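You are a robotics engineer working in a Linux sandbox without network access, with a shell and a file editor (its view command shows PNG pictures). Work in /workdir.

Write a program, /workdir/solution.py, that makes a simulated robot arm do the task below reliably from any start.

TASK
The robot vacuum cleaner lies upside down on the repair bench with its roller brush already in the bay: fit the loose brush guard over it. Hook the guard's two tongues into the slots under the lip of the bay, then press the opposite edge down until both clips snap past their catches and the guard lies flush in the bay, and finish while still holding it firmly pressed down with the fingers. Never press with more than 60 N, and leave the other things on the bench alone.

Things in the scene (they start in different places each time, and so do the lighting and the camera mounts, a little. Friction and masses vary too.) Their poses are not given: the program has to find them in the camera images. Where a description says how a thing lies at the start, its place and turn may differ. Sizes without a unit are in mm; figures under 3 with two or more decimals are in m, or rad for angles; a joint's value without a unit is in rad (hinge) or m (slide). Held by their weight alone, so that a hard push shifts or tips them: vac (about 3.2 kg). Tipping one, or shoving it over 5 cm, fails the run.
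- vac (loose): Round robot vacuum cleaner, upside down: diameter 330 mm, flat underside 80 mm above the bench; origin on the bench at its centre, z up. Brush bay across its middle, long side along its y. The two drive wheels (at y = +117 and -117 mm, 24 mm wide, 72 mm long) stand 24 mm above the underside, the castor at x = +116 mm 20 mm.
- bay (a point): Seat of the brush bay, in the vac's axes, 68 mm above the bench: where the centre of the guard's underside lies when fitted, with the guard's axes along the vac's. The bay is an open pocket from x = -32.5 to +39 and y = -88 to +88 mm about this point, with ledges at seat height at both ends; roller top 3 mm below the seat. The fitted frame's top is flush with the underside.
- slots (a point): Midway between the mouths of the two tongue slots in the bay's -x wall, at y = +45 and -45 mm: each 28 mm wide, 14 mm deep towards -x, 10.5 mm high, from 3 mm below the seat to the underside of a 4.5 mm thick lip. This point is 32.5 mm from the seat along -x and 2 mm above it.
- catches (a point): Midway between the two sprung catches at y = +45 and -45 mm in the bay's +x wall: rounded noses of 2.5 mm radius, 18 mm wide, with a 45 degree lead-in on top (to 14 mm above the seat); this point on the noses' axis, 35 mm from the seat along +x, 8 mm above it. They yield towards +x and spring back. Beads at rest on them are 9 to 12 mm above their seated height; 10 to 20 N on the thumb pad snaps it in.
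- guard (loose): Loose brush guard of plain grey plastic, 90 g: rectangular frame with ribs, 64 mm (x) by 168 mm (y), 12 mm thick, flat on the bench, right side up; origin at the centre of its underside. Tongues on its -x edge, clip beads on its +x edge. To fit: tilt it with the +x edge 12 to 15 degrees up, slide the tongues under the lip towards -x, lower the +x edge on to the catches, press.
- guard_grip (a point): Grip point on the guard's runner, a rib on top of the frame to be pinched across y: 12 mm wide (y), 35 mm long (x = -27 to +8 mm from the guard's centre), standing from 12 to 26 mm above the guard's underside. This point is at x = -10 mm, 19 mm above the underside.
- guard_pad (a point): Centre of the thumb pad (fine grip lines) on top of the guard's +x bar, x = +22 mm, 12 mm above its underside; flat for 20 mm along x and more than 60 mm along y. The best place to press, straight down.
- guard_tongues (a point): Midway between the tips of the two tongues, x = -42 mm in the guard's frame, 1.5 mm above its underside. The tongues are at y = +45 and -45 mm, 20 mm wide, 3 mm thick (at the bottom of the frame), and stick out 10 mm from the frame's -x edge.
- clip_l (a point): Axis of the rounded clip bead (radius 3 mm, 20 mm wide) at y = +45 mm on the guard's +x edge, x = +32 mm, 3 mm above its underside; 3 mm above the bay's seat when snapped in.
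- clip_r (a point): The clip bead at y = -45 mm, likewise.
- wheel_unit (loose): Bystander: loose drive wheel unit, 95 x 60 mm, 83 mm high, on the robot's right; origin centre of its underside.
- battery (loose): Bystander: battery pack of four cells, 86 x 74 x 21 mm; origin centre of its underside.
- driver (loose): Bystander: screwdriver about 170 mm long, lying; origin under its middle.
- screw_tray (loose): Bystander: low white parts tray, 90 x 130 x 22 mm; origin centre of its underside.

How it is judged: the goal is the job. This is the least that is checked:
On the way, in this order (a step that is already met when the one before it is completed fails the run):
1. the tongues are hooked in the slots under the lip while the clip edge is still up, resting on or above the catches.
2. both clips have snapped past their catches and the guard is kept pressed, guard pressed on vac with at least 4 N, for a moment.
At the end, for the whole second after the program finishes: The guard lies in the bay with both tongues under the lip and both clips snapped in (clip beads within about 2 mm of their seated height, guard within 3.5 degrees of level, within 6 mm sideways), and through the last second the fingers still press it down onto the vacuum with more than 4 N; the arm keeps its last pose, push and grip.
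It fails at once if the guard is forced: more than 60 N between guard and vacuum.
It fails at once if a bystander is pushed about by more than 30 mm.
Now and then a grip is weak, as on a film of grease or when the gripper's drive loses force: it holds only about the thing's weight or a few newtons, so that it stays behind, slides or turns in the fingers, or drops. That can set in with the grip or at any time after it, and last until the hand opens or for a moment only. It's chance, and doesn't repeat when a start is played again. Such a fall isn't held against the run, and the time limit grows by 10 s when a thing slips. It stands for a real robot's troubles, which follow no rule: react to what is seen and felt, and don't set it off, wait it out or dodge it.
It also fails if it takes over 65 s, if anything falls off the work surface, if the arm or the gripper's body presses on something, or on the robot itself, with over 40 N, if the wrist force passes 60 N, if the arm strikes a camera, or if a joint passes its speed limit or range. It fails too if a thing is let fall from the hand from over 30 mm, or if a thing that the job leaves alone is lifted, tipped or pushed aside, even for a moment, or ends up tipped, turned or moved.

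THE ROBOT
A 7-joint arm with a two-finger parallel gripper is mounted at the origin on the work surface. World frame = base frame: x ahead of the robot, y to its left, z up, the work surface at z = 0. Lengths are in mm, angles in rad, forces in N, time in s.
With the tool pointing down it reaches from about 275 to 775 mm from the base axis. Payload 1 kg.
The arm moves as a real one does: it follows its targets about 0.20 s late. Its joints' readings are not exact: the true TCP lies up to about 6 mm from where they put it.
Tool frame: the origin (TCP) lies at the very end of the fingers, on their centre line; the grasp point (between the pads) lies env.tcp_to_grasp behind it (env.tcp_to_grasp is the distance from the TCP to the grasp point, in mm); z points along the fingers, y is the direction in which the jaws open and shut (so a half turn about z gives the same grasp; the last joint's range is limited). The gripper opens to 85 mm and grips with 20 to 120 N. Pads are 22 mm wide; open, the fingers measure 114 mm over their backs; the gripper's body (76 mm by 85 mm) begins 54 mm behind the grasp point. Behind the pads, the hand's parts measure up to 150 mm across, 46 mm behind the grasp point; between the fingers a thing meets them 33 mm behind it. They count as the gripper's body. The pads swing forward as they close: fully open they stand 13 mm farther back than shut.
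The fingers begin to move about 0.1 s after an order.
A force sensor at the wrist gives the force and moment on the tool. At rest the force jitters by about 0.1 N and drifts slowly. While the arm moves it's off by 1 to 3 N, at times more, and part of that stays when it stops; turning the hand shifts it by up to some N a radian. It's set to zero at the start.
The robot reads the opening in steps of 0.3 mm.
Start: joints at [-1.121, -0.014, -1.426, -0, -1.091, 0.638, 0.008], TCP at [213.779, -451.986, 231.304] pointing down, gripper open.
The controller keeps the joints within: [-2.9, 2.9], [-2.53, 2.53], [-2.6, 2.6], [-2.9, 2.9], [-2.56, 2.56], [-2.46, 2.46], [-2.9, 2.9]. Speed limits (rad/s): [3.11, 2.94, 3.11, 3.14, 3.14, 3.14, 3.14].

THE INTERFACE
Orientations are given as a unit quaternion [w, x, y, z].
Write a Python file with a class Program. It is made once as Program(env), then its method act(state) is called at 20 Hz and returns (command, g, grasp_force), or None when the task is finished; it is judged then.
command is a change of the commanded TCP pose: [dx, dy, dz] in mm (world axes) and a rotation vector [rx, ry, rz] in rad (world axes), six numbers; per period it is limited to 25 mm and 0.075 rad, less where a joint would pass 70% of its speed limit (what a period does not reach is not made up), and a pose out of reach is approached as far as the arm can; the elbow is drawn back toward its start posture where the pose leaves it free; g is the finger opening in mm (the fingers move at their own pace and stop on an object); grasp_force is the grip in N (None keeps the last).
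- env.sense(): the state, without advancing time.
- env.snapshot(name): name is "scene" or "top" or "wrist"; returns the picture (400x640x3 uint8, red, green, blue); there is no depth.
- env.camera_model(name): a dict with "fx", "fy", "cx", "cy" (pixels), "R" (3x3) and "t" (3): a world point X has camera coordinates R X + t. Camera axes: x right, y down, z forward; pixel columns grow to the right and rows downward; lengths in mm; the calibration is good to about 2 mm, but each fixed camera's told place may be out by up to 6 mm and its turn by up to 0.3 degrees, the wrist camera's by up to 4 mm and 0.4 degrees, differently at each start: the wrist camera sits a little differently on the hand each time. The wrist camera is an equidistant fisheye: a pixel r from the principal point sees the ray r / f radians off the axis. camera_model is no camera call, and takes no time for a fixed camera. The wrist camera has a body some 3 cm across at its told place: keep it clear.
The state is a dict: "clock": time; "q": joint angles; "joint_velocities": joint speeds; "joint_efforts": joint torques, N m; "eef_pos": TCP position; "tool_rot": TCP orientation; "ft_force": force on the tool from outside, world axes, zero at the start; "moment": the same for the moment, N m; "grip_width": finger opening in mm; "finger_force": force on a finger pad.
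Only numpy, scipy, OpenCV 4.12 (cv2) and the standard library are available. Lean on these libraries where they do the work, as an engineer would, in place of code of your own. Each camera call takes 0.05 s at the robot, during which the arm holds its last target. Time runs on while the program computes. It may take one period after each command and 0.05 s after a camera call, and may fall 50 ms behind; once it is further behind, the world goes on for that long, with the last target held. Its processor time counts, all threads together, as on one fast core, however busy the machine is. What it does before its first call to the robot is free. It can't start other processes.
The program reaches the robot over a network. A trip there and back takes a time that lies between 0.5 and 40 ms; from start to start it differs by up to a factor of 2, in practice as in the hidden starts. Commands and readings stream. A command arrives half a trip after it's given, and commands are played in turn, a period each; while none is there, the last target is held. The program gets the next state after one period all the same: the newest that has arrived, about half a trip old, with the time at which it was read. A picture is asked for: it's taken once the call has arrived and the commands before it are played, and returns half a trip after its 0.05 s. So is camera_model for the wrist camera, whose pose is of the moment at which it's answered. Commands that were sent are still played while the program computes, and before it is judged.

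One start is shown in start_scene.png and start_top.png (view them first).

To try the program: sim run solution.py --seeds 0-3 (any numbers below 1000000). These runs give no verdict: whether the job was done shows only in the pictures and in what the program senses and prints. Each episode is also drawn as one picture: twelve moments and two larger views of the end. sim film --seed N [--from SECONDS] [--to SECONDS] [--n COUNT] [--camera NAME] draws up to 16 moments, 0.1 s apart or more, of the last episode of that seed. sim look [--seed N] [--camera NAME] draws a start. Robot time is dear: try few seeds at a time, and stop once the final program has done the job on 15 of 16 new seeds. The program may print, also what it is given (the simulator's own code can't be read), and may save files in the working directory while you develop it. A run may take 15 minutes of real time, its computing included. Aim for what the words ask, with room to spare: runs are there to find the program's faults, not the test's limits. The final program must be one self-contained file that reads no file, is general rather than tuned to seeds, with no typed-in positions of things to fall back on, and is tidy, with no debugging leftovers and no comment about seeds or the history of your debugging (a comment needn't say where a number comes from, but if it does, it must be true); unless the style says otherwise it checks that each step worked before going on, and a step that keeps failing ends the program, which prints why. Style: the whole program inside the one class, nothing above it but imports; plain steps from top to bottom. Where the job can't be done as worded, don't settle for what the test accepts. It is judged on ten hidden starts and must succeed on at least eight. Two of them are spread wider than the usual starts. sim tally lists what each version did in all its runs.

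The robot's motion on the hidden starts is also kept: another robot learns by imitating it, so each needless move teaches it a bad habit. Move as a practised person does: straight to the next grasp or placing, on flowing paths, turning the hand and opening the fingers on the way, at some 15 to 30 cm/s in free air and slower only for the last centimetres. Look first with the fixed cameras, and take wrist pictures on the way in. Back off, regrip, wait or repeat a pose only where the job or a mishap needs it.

View /workdir/start_scene.png

View /workdir/start_top.png

```bash
cd /workdir; ls -la; sim --help; sim run --help; sim look --help; sim film --help; nproc; python3 -c "import cv2,scipy,numpy;print(cv2.__version__,scipy.__version__,numpy.__version__)"
```

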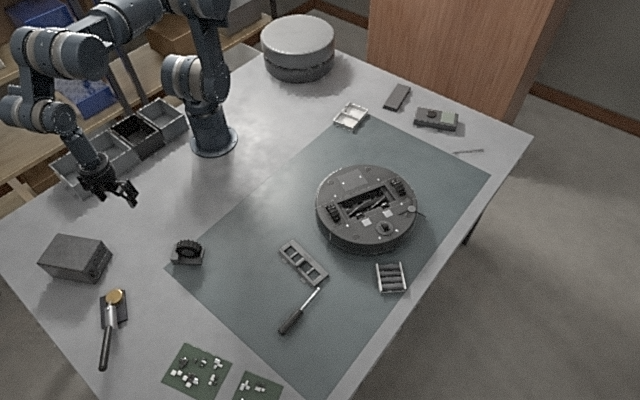

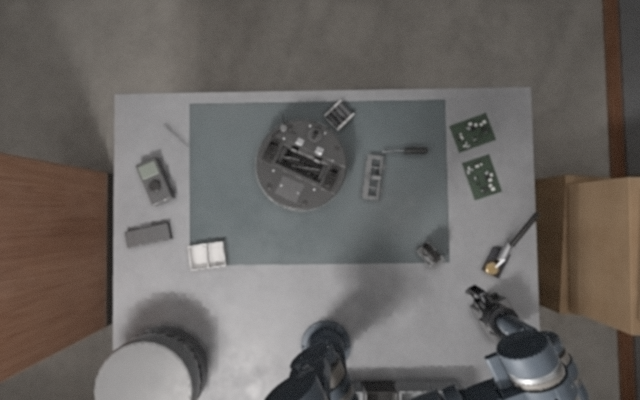

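```text
total 704
drwxr-xr-x  3 agent agent   4096 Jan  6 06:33 .
drwxr-xr-x 23 root  root    4096 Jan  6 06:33 ..
drwxr-xr-x  2 agent agent   4096 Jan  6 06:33 pics
-rw-r--r--  1 agent agent 403098 Jan  1  1970 start_scene.png
-rw-r--r--  1 agent agent 302508 Jan  1  1970 start_top.png
usage: sim [-h] {run,look,film,tally} ...

positional arguments:
  {run,look,film,tally}

options:
  -h, --help            show this help message and exit
usage: sim run [-h] [--seeds SEEDS] [--film] program

positional arguments:
  program

options:
  -h, --help     show this help message and exit
  --seeds SEEDS
  --film
usage: sim look [-h] [--seed SEED] [--camera CAMERA]

options:
  -h, --help       show this help message and exit
  --seed SEED
  --camera CAMERA
usage: sim film [-h] [--seed SEED] [--from START] [--to STOP] [--n N]
                [--camera CAMERA]

options:
  -h, --help       show this help message and exit
  --seed SEED
  --from START
  --to STOP
  --n N
  --camera CAMERA
4
4.12.0 1.16.1 2.3.5
```

```bash
cd /workdir; mkdir -p data; cat > probe0.py <<'E'
import numpy as np, cv2, pickle, time
class Program:
    def __init__(s, env):
        s.env=env
    def act(s, st):
        e=s.env
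        print(st, e.tcp_to_grasp)
        d={}
        for n in ["scene","top","wrist"]:
            d[n]=(e.snapshot(n), e.camera_model(n))
            print(n,d[n][1], e.sense()['clock'])
        d['st']=st
        pickle.dump(d,open('data/start_%d.pkl'%int(time.time()*1000),'wb'))
        print([a for a in dir(e) if not a.startswith('_')])
        return None
E
time sim run probe0.py --seeds 0-1; ls data pics; sim look --seed 2; sim look --seed 2 --camera wrist; sim tally
```

```text
seed 0: ran (1.52 s)
  peaks (forces smoothed over 0.04 s; joint_speed as a share of its limit): {'wrist_N': 0.06, 'joint_speed': 0.0}
  printed:
    {'clock': 0.0, 'q': array([-1.12140531e+00, -1.37490756e-02, -1.42675409e+00,  5.89991483e-05,
           -1.09149176e+00,  6.38383526e-01,  7.60993357e-03]), 'joint_velocities': array([-0.0028211 , -0.0011906 , -0.00236716, -0.0001583 ,  0.00157195,
            0.00424427,  0.00058258]), 'joint_efforts': array([-7.13887193e-02, -3.56118733e+01,  3.65592448e+01, -1.09094967e+00,
            1.90174220e+00,  2.38744933e-02,  6.89890027e-02]), 'eef_pos': array([ 213.65835933, -451.68463366,  230.69091368]), 'tool_rot': array([-3.65023961e-04,  8.44854441e-01, -5.34995849e-01, -5.31142920e-04]), 'ft_force': array([0., 0., 0.]), 'moment': array([-0.00309612, -0.00200269, -0.00465706]), 'finger_force': 0.0, 'grip_width': 85.412} 18.700000000000003
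    scene {'fx': 399.591627853, 'fy': 399.591627853, 'cx': 321.18180516947, 'cy': 195.217924491484, 'R': array([[ 0.7850432 ,  0.61944022,  0.00099328],
           [ 0.49238815, -0.62305011, -0.60775198],
           [-0.37584715,  0.47760064, -0.79412628]]), 't': array([-431.23908139, -218.86567376, 1564.36027367])} 0.0583
    top {'fx': 324.1350048871812, 'fy': 324.1350048871812, 'cx': 322.03894889497934, 'cy': 201.89081520253058, 'R': array([[-0.00735471, -0.99997067,  0.00213668],
           [-0.99769799,  0.00719392, -0.06743123],
           [ 0.06741388, -0.0026277 , -0.99772164]]), 't': array([  -2.02929089,  559.14908849, 1176.72514067])} 0.125
    wrist {'fx': 341.76384532222295, 'fy': 341.76384532222295, 'cx': 319.037949922982, 'cy': 199.05844272004572, 'R': array([[-9.04077888e-01, -4.27367253e-01,  6.34815240e-04],
           [-4.10597208e-01,  8.69011662e-01,  2.76095391e-01],
           [-1.18545791e-01,  2.49351085e-01, -9.61130029e-01]]), 't': array([ 23.73968786, 443.84585858, 514.93896012])} 0.2083
    ['Unreachable', 'camera_model', 'sense', 'snapshot', 'tcp_to_grasp']
seed 1: ran (1.5 s)
  peaks (forces smoothed over 0.04 s; joint_speed as a share of its limit): {'wrist_N': 0.06, 'joint_speed': 0.0}
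  printed:
    {'clock': 0.0, 'q': array([-1.12139887e+00, -1.37431809e-02, -1.42676306e+00,  5.25966657e-05,
           -1.09148994e+00,  6.38400540e-01,  7.59722000e-03]), 'joint_velocities': array([-0.00240623, -0.00013699,  0.00304558,  0.00229604,  0.00192807,
            0.00209079,  0.00139538]), 'joint_efforts': array([ -0.06132849, -35.53701568,  36.59523157,  -1.00184   ,
             1.96842445,   0.05262508,   0.06781693]), 'eef_pos': array([ 213.65531427, -451.67718765,  230.68367173]), 'tool_rot': array([-3.70286691e-04,  8.44859284e-01, -5.34988183e-01, -5.45572073e-04]), 'ft_force': array([0., 0., 0.]), 'moment': array([ 0.00459564, -0.0105146 ,  0.00311085]), 'finger_force': 0.0, 'grip_width': 85.412} 18.700000000000003
    scene {'fx': 399.591627853, 'fy': 399.591627853, 'cx': 321.18180516947, 'cy': 195.217924491484, 'R': array([[ 0.79395308,  0.60794142,  0.00676221],
           [ 0.47462963, -0.61282431, -0.63180146],
           [-0.37995423,  0.50483026, -0.77510076]]), 't': array([-442.88376574, -206.20146407, 1546.40649246])} 0.0583
    top {'fx': 324.1350048871812, 'fy': 324.1350048871812, 'cx': 322.03894889497934, 'cy': 201.89081520253058, 'R': array([[-2.01449841e-02, -9.99794455e-01, -2.28648093e-03],
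           [-9.96802370e-01,  2.02614659e-02, -7.72949392e-02],
           [ 7.73253790e-02,  7.22064289e-04, -9.97005649e-01]]), 't': array([  19.7172693 ,  554.67509403, 1193.46697549])} 0.1167
    wrist {'fx': 341.76384532222295, 'fy': 341.76384532222295, 'cx': 319.037949922982, 'cy': 199.05844272004572, 'R': array([[-9.04077872e-01, -4.27367288e-01,  6.34835509e-04],
           [-4.10597270e-01,  8.69011717e-01,  2.76095124e-01],
           [-1.18545704e-01,  2.49350831e-01, -9.61130105e-01]]), 't': array([ 23.74318735, 443.84532851, 514.94294337])} 0.1917
    ['Unreachable', 'camera_model', 'sense', 'snapshot', 'tcp_to_grasp']
2 run
data:
start_1799217230935.pkl
start_1799217231385.pkl

pics:
picture: /workdir/pics/look_1.png
picture: /workdir/pics/look_2.png
version 1, probe0.py: 2 runs, on seeds 0-1; peak wrist force 0 N, highest fall 0 mm, largest shift of a thing to be left alone 0 mm
The program as it stands hasn't run.

real	0m4.007s
user	0m0.037s
sys	0m0.004s
```

View /workdir/pics/look_1.png

View /workdir/pics/look_2.png

```bash
cd /workdir; ls -la pics; cat > probe0.py <<'E'
import numpy as np, cv2, pickle, time
class Program:
    def __init__(s, env):
        s.env=env
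    def act(s, st):
        e=s.env
        d={}
        for n in ["scene","top","wrist"]:
            d[n]=(e.snapshot(n), e.camera_model(n))
        d['st']=st
        pickle.dump(d,open('data/start_%d.pkl'%int(time.time()*1000),'wb'))
        return None
E

```

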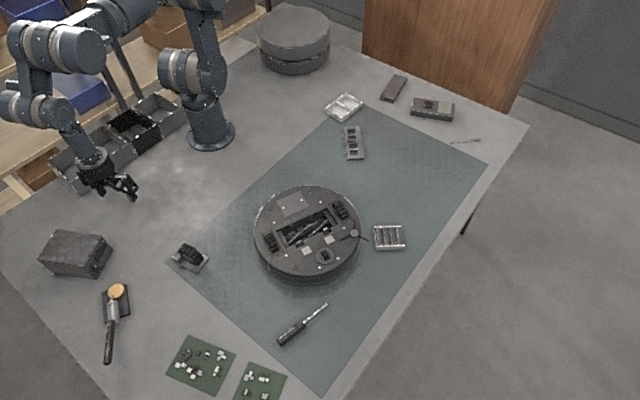

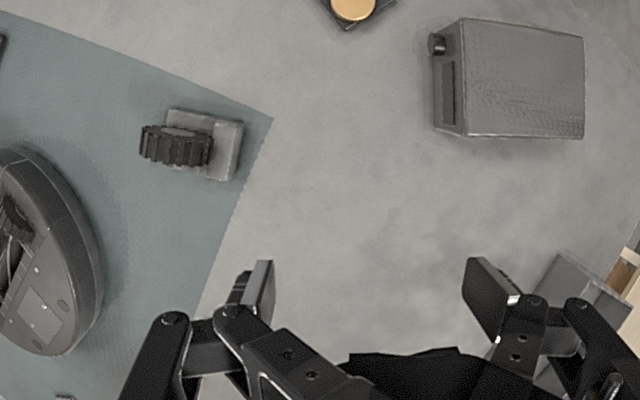

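```text
total 728
drwxr-xr-x 2 agent agent   4096 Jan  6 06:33 .
drwxr-xr-x 4 agent agent   4096 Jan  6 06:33 ..
-rw-r--r-- 1 agent agent 390225 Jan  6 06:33 look_1.png
-rw-r--r-- 1 agent agent 343913 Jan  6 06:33 look_2.png
```

```bash
cd /workdir; sim run probe0.py --seeds 2-15 | tail -1; cat > common.py <<'E'
import numpy as np, cv2, pickle, glob
def proj(c,X,fish=False):
    P=np.asarray(X,float)@c['R'].T+c['t']
    if fish:
        r=np.hypot(P[...,0],P[...,1]); k=np.arctan2(r,P[...,2])/np.maximum(r,1e-9)
    else: k=1/P[...,2]
    return np.stack([c['fx']*P[...,0]*k+c['cx'],c['fy']*P[...,1]*k+c['cy']],-1)
def ortho(im,c,z,x0,x1,y0,y1,s,fish=False):
    X,Y=np.meshgrid(np.arange(x1,x0,-s),np.arange(y1,y0,-s),indexing='ij')
    uv=proj(c,np.stack([X,Y,np.full(X.shape,z)],-1),fish).astype(np.float32)
    return cv2.remap(im,uv[...,0],uv[...,1],cv2.INTER_CUBIC)
def starts(): return [pickle.load(open(f,'rb')) for f in sorted(glob.glob('data/start_*.pkl'))]
def save(n,im): cv2.imwrite(n,im[...,::-1] if im.ndim==3 else im)
def tile(L,n):
    L=list(L)
    while len(L)%n: L.append(L[0]*0)
    return np.vstack([np.hstack(L[i:i+n]) for i in range(0,len(L),n)])
E
python3 -c "
from common import *
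S=starts()
save('a.png',tile([ortho(*d['top'],10,150,850,-500,500,2.2) for d in S],4))
save('b.png',tile([ortho(*d['scene'],10,150,850,-500,500,2.2) for d in S],4))
"
```

View /workdir/a.png

View /workdir/b.png

```text
14 run
```

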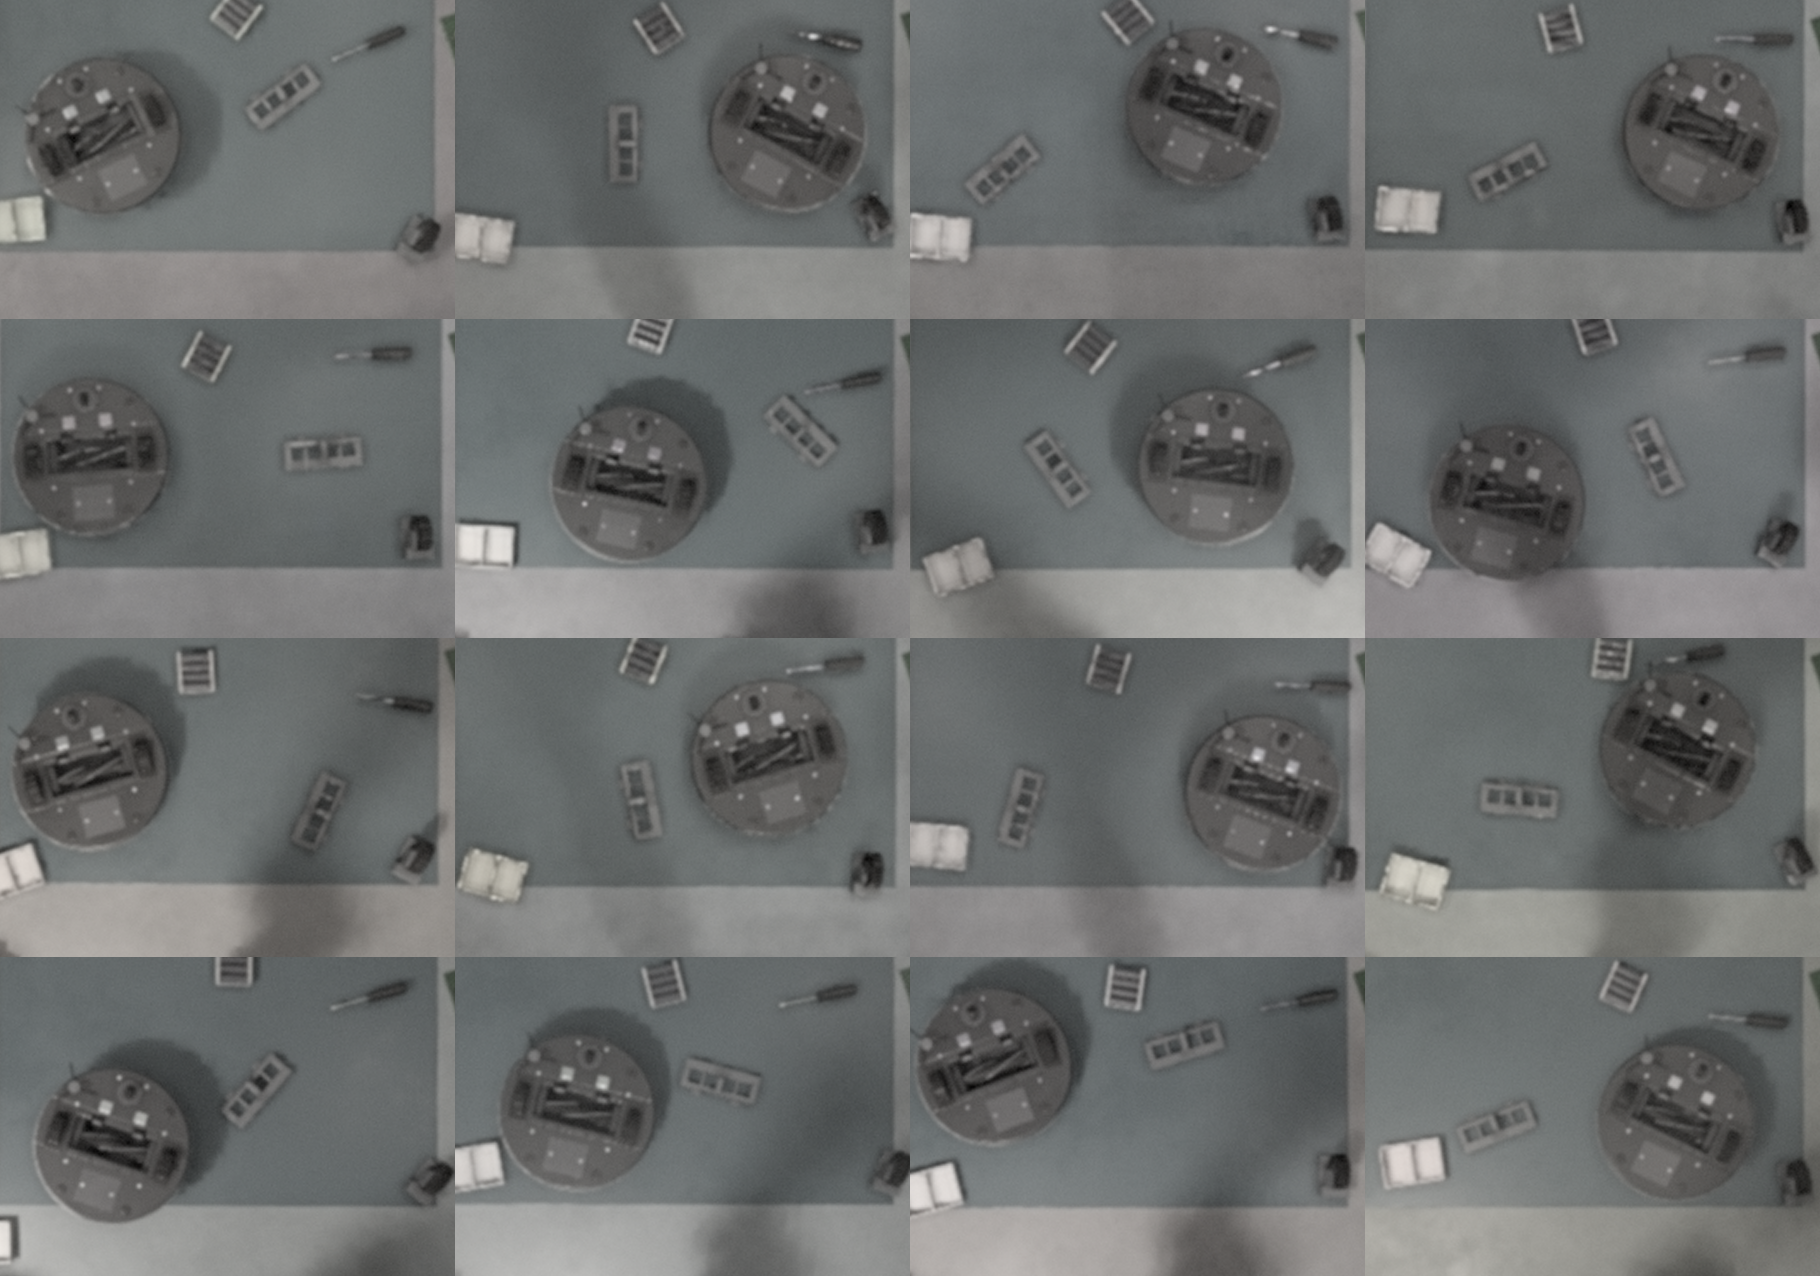

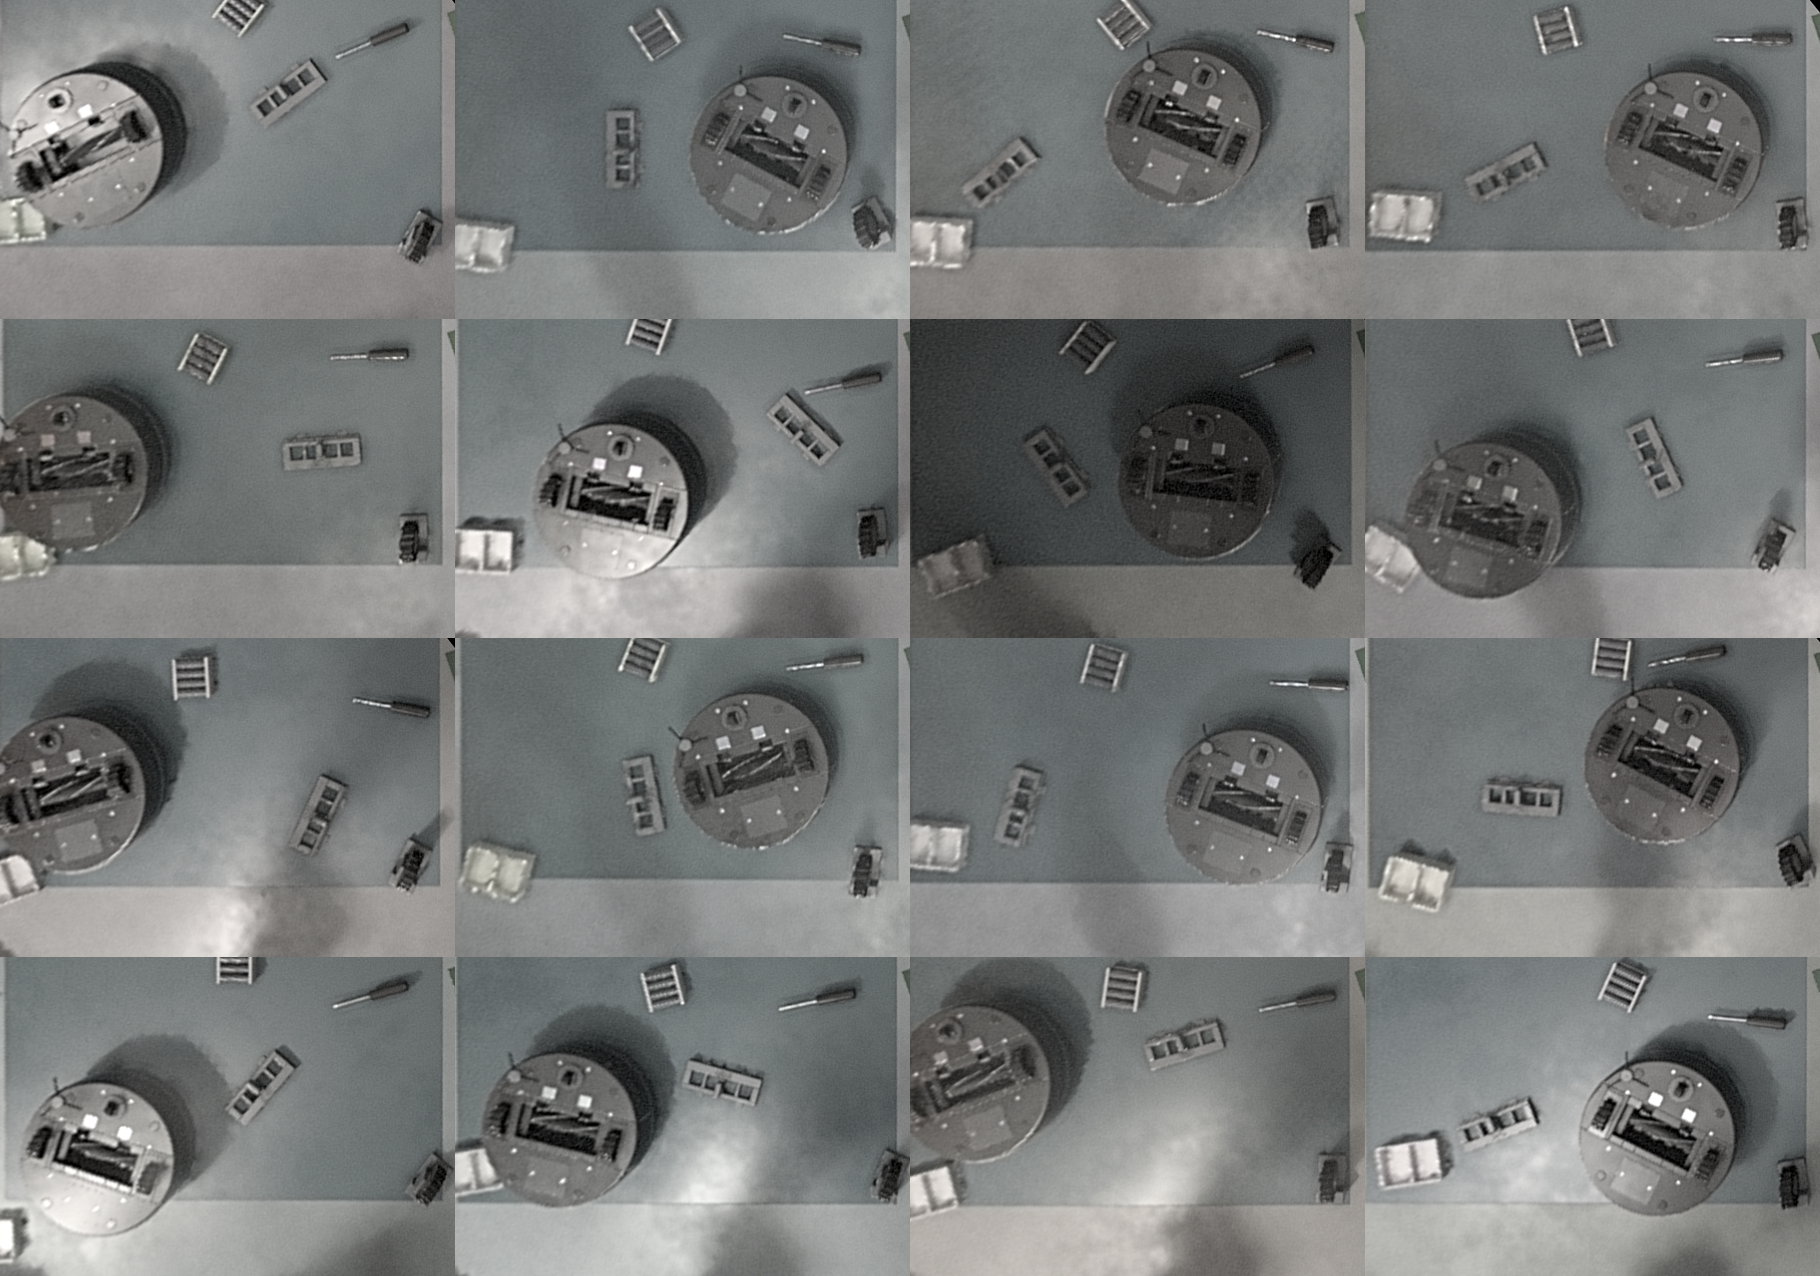

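```bash
cd /workdir; cat > probe1.py <<'E'
import numpy as np, cv2, pickle, time
from scipy.spatial.transform import Rotation as Rot
class Program:
    def __init__(s, env):
        s.env=env; s.g=s.run(); s.log=[]; s.tr=[]; s.w=85
    def act(s, st):
        s.st=st
        s.tr.append((st,getattr(s,'p',None)))
        try: return next(s.g)
        except StopIteration:
            pickle.dump((s.log,s.tr),open('data/probe1.pkl','wb')); return None
    def go(s,p,yaw,T):
        R=Rot.from_euler('z',yaw,degrees=True)*Rot.from_euler('x',np.pi)
        n=int(T*20); u=np.linspace(0,1,n+1); u=np.diff(u*u*(3-2*u))
        dp=np.array(p)-s.p; dr=(R*s.R.inv()).as_rotvec()
        for k in u:
            s.p=s.p+dp*k
            yield np.r_[dp*k,dr*k],s.w,40
        s.R=R
        for k in range(10): yield np.zeros(6),s.w,40
        im=s.env.snapshot('wrist'); c=s.env.camera_model('wrist'); st=s.env.sense()
        s.log.append((im,c,st)); print(p,yaw,st['eef_pos'].round(2),st['q'].round(3),st['ft_force'].round(2),st['grip_width'])
    def run(s):
        s.p=s.st['eef_pos'].copy(); s.R=Rot.from_quat(s.st['tool_rot'],scalar_first=True)
        yield from s.go([552,-219,200],-28,2)
        yield from s.go([552,-219,130],-28,1)
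        s.w=30
        yield from s.go([552,-219,100],-28,1)
        yield from s.go([552,-219,180],-28,1)
        yield from s.go([531,128,160],90,2.6)
        yield from s.go([531,128,80],90,1)
        yield from s.go([531,118,40],90,1)
E
sim run probe1.py --seeds 1; python3 -c "
from common import *
from scipy.spatial.transform import Rotation as Rot
L,tr=pickle.load(open('data/probe1.pkl','rb'))
save('a.png',tile([cv2.resize(l[0],None,fx=1.5,fy=1.5,interpolation=cv2.INTER_CUBIC) for l in L[:3]+L[4:]],2))
for im,c,st in L:
    R=Rot.from_quat(st['tool_rot'],scalar_first=True).as_matrix()
    print(R.T@(-c['R'].T@c['t']-st['eef_pos']),(c['R']@R).round(4).ravel())
"
```

View /workdir/a.png

```text
seed 1: stopped at 12.47 s: the force at the wrist passed 60 N (12.47 s)
  peaks (forces smoothed over 0.04 s; joint_speed as a share of its limit): {'wrist_N': 61.9, 'joint_speed': 0.25}
  printed:
    [552, -219, 200] -28 [ 551.86 -219.52  200.85] [-0.372  0.269 -1.204  0.    -0.95   0.716  0.117] [ 1.02  2.2  -0.31] 84.888
    [552, -219, 130] -28 [ 552.38 -219.3   131.04] [-0.372  0.302 -1.309  0.    -0.915  0.614  0.117] [ 1.21  2.45 -0.1 ] 84.888
    [552, -219, 100] -28 [ 552.27 -219.53  100.91] [-3.720e-01  3.240e-01 -1.345e+00 -1.000e-03 -8.970e-01  5.740e-01
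      1.170e-01] [1.19 2.13 0.35] 30.130000000000003
    [552, -219, 180] -28 [ 551.87 -219.37  180.13] [-3.720e-01  2.780e-01 -1.236e+00 -1.000e-03 -9.440e-01  6.840e-01
      1.170e-01] [ 1.53  1.74 -0.04] 30.130000000000003
    [531, 128, 160] 90 [531.09 127.34 160.67] [ 2.420e-01  1.440e-01 -1.416e+00  1.000e-03 -9.950e-01  5.860e-01
     -1.329e+00] [-2.37  6.07  0.18] 30.130000000000003
    [531, 128, 80] 90 [530.85 127.57  82.95] [ 2.420e-01  2.020e-01 -1.517e+00  1.000e-03 -9.390e-01  4.850e-01
     -1.329e+00] [-9.3   4.08 24.2 ] 30.130000000000003
seed 1 drawn, picture: /workdir/pics/film_17_1.png
1 run
Traceback (most recent call last):
  File "<string>", line 4, in <module>
    L,tr=pickle.load(open('data/probe1.pkl','rb'))
                     ~~~~^^^^^^^^^^^^^^^^^^^^^^^^
FileNotFoundError: [Errno 2] No such file or directory: 'data/probe1.pkl'
```

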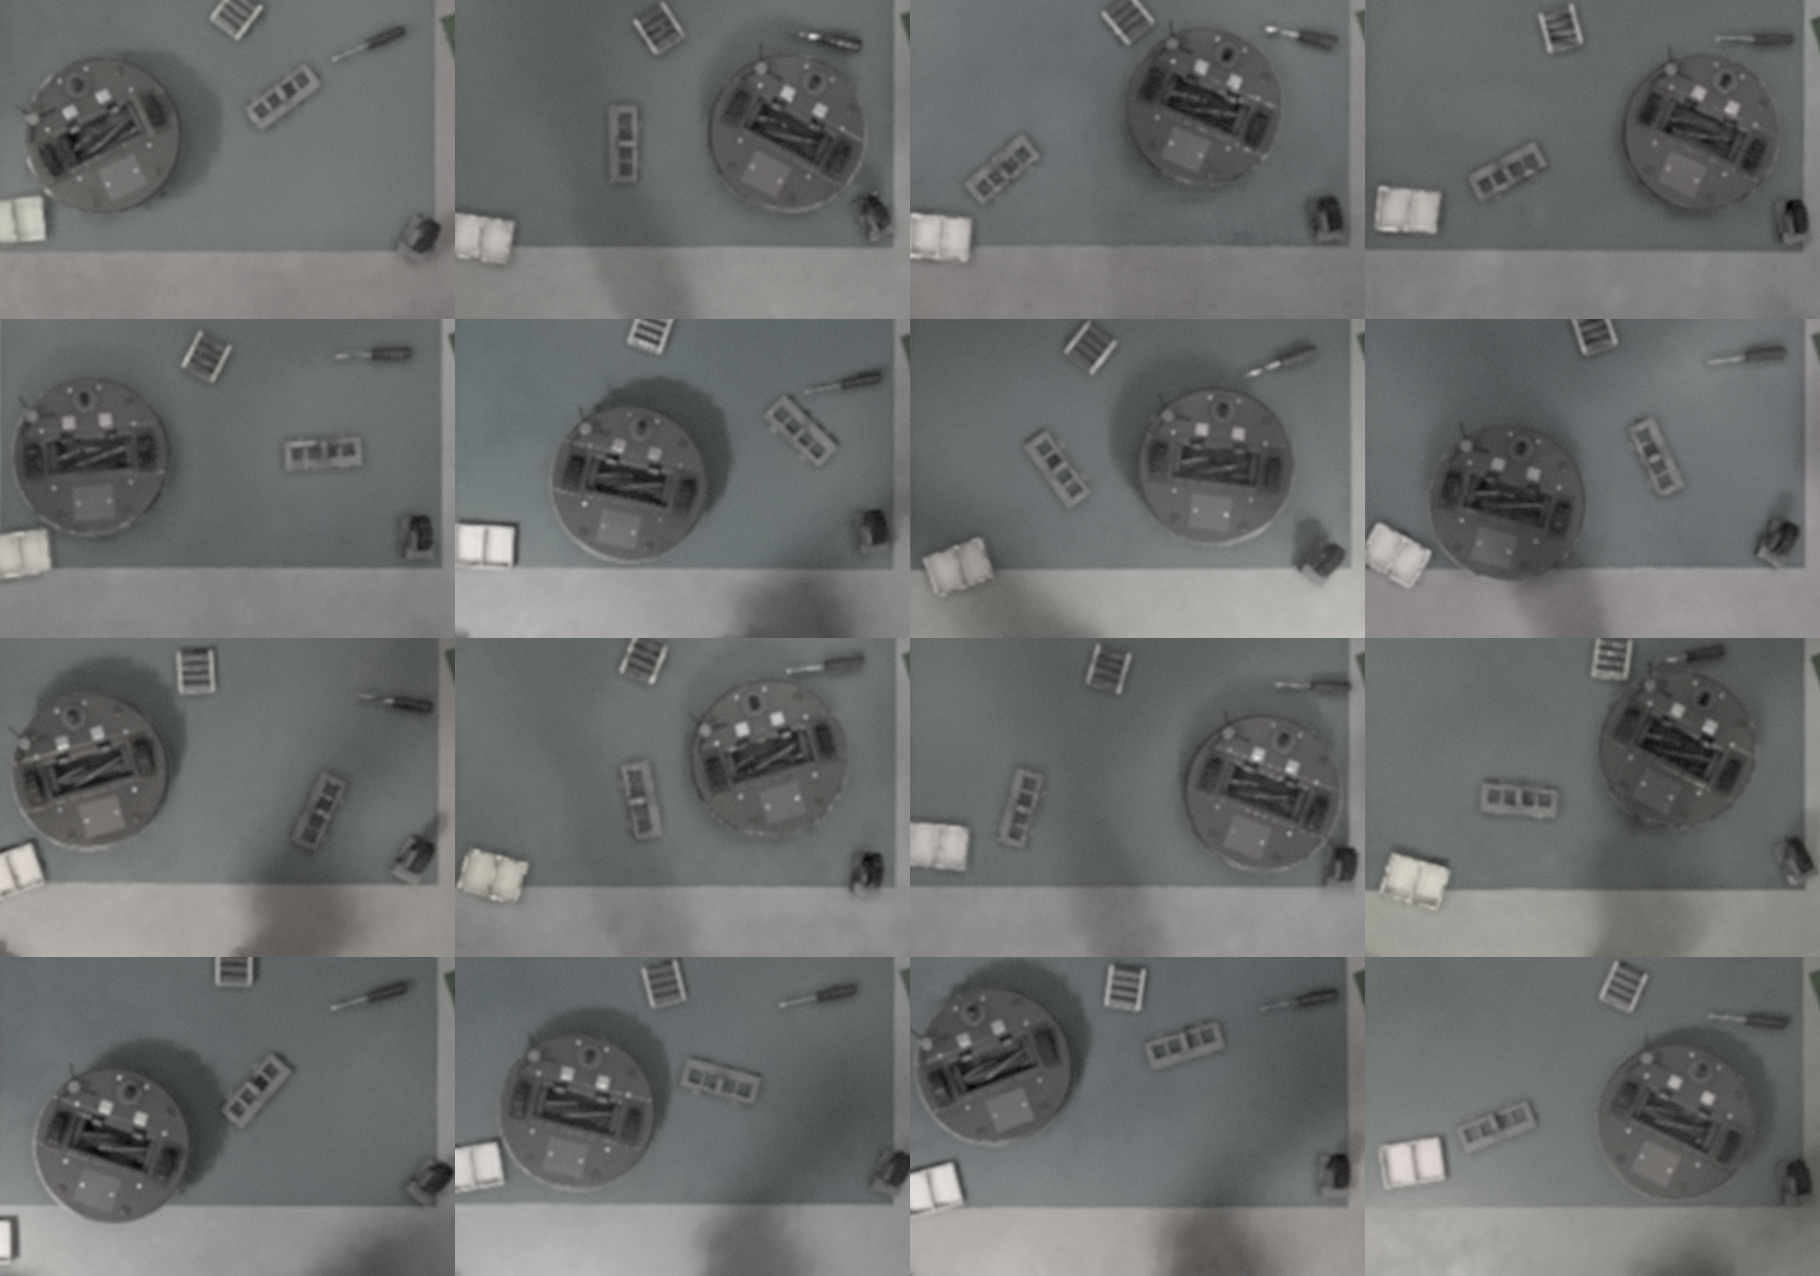

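View /workdir/pics/film_17_1.png

```bash
cd /workdir; sim film --seed 1 --from 11 --to 12.5 --n 4 --camera scene;  sim film --seed 1 --from 2 --to 12.4 --n 9 --camera wrist
```

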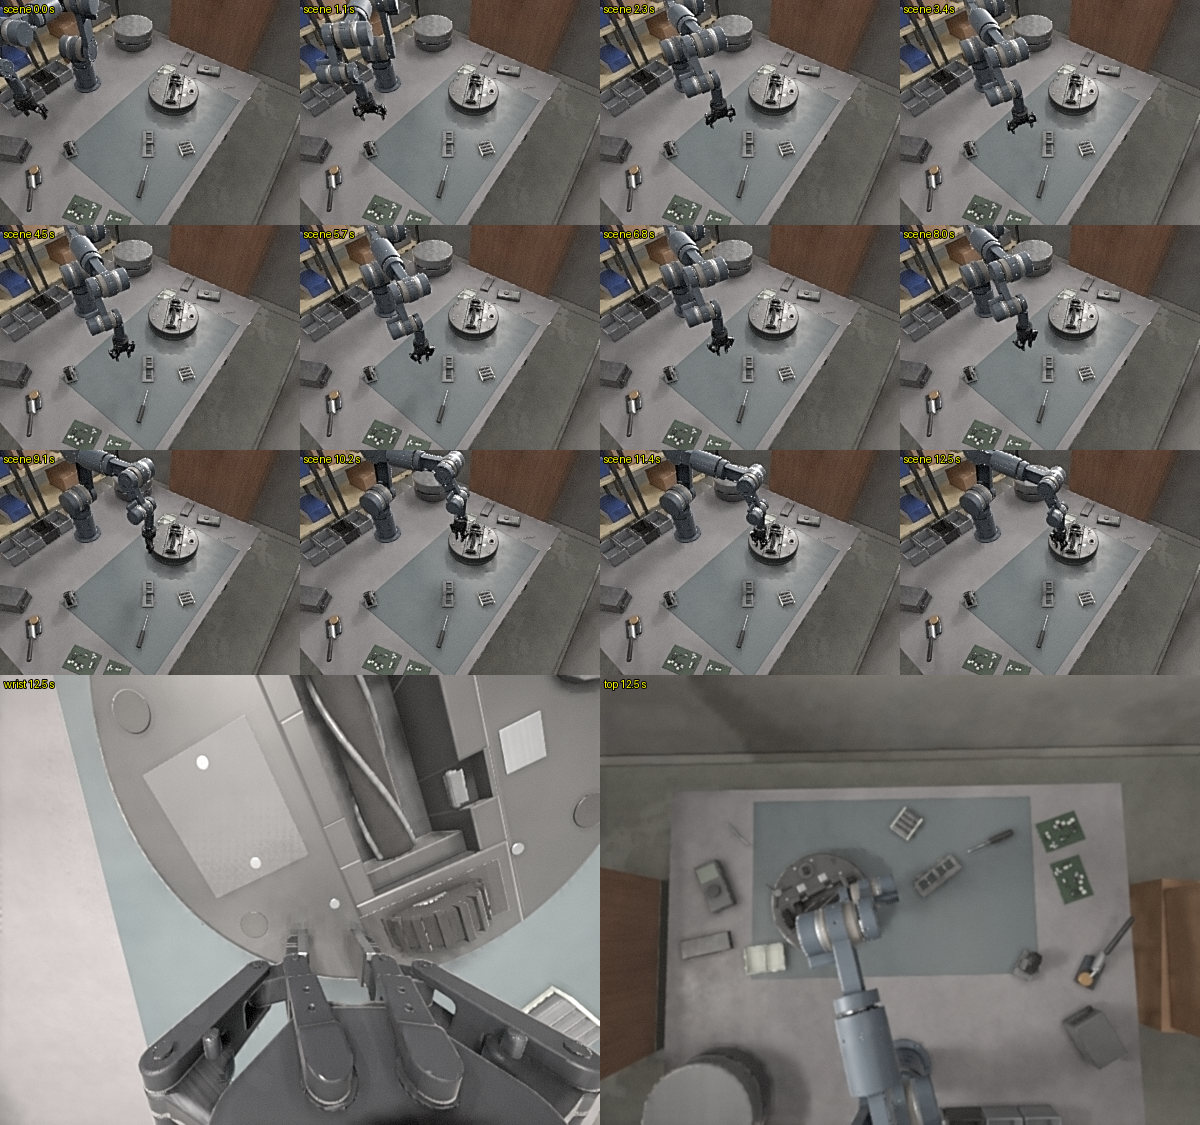

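```text
picture: /workdir/pics/part_0_1.png
picture: /workdir/pics/part_1_1.png
```

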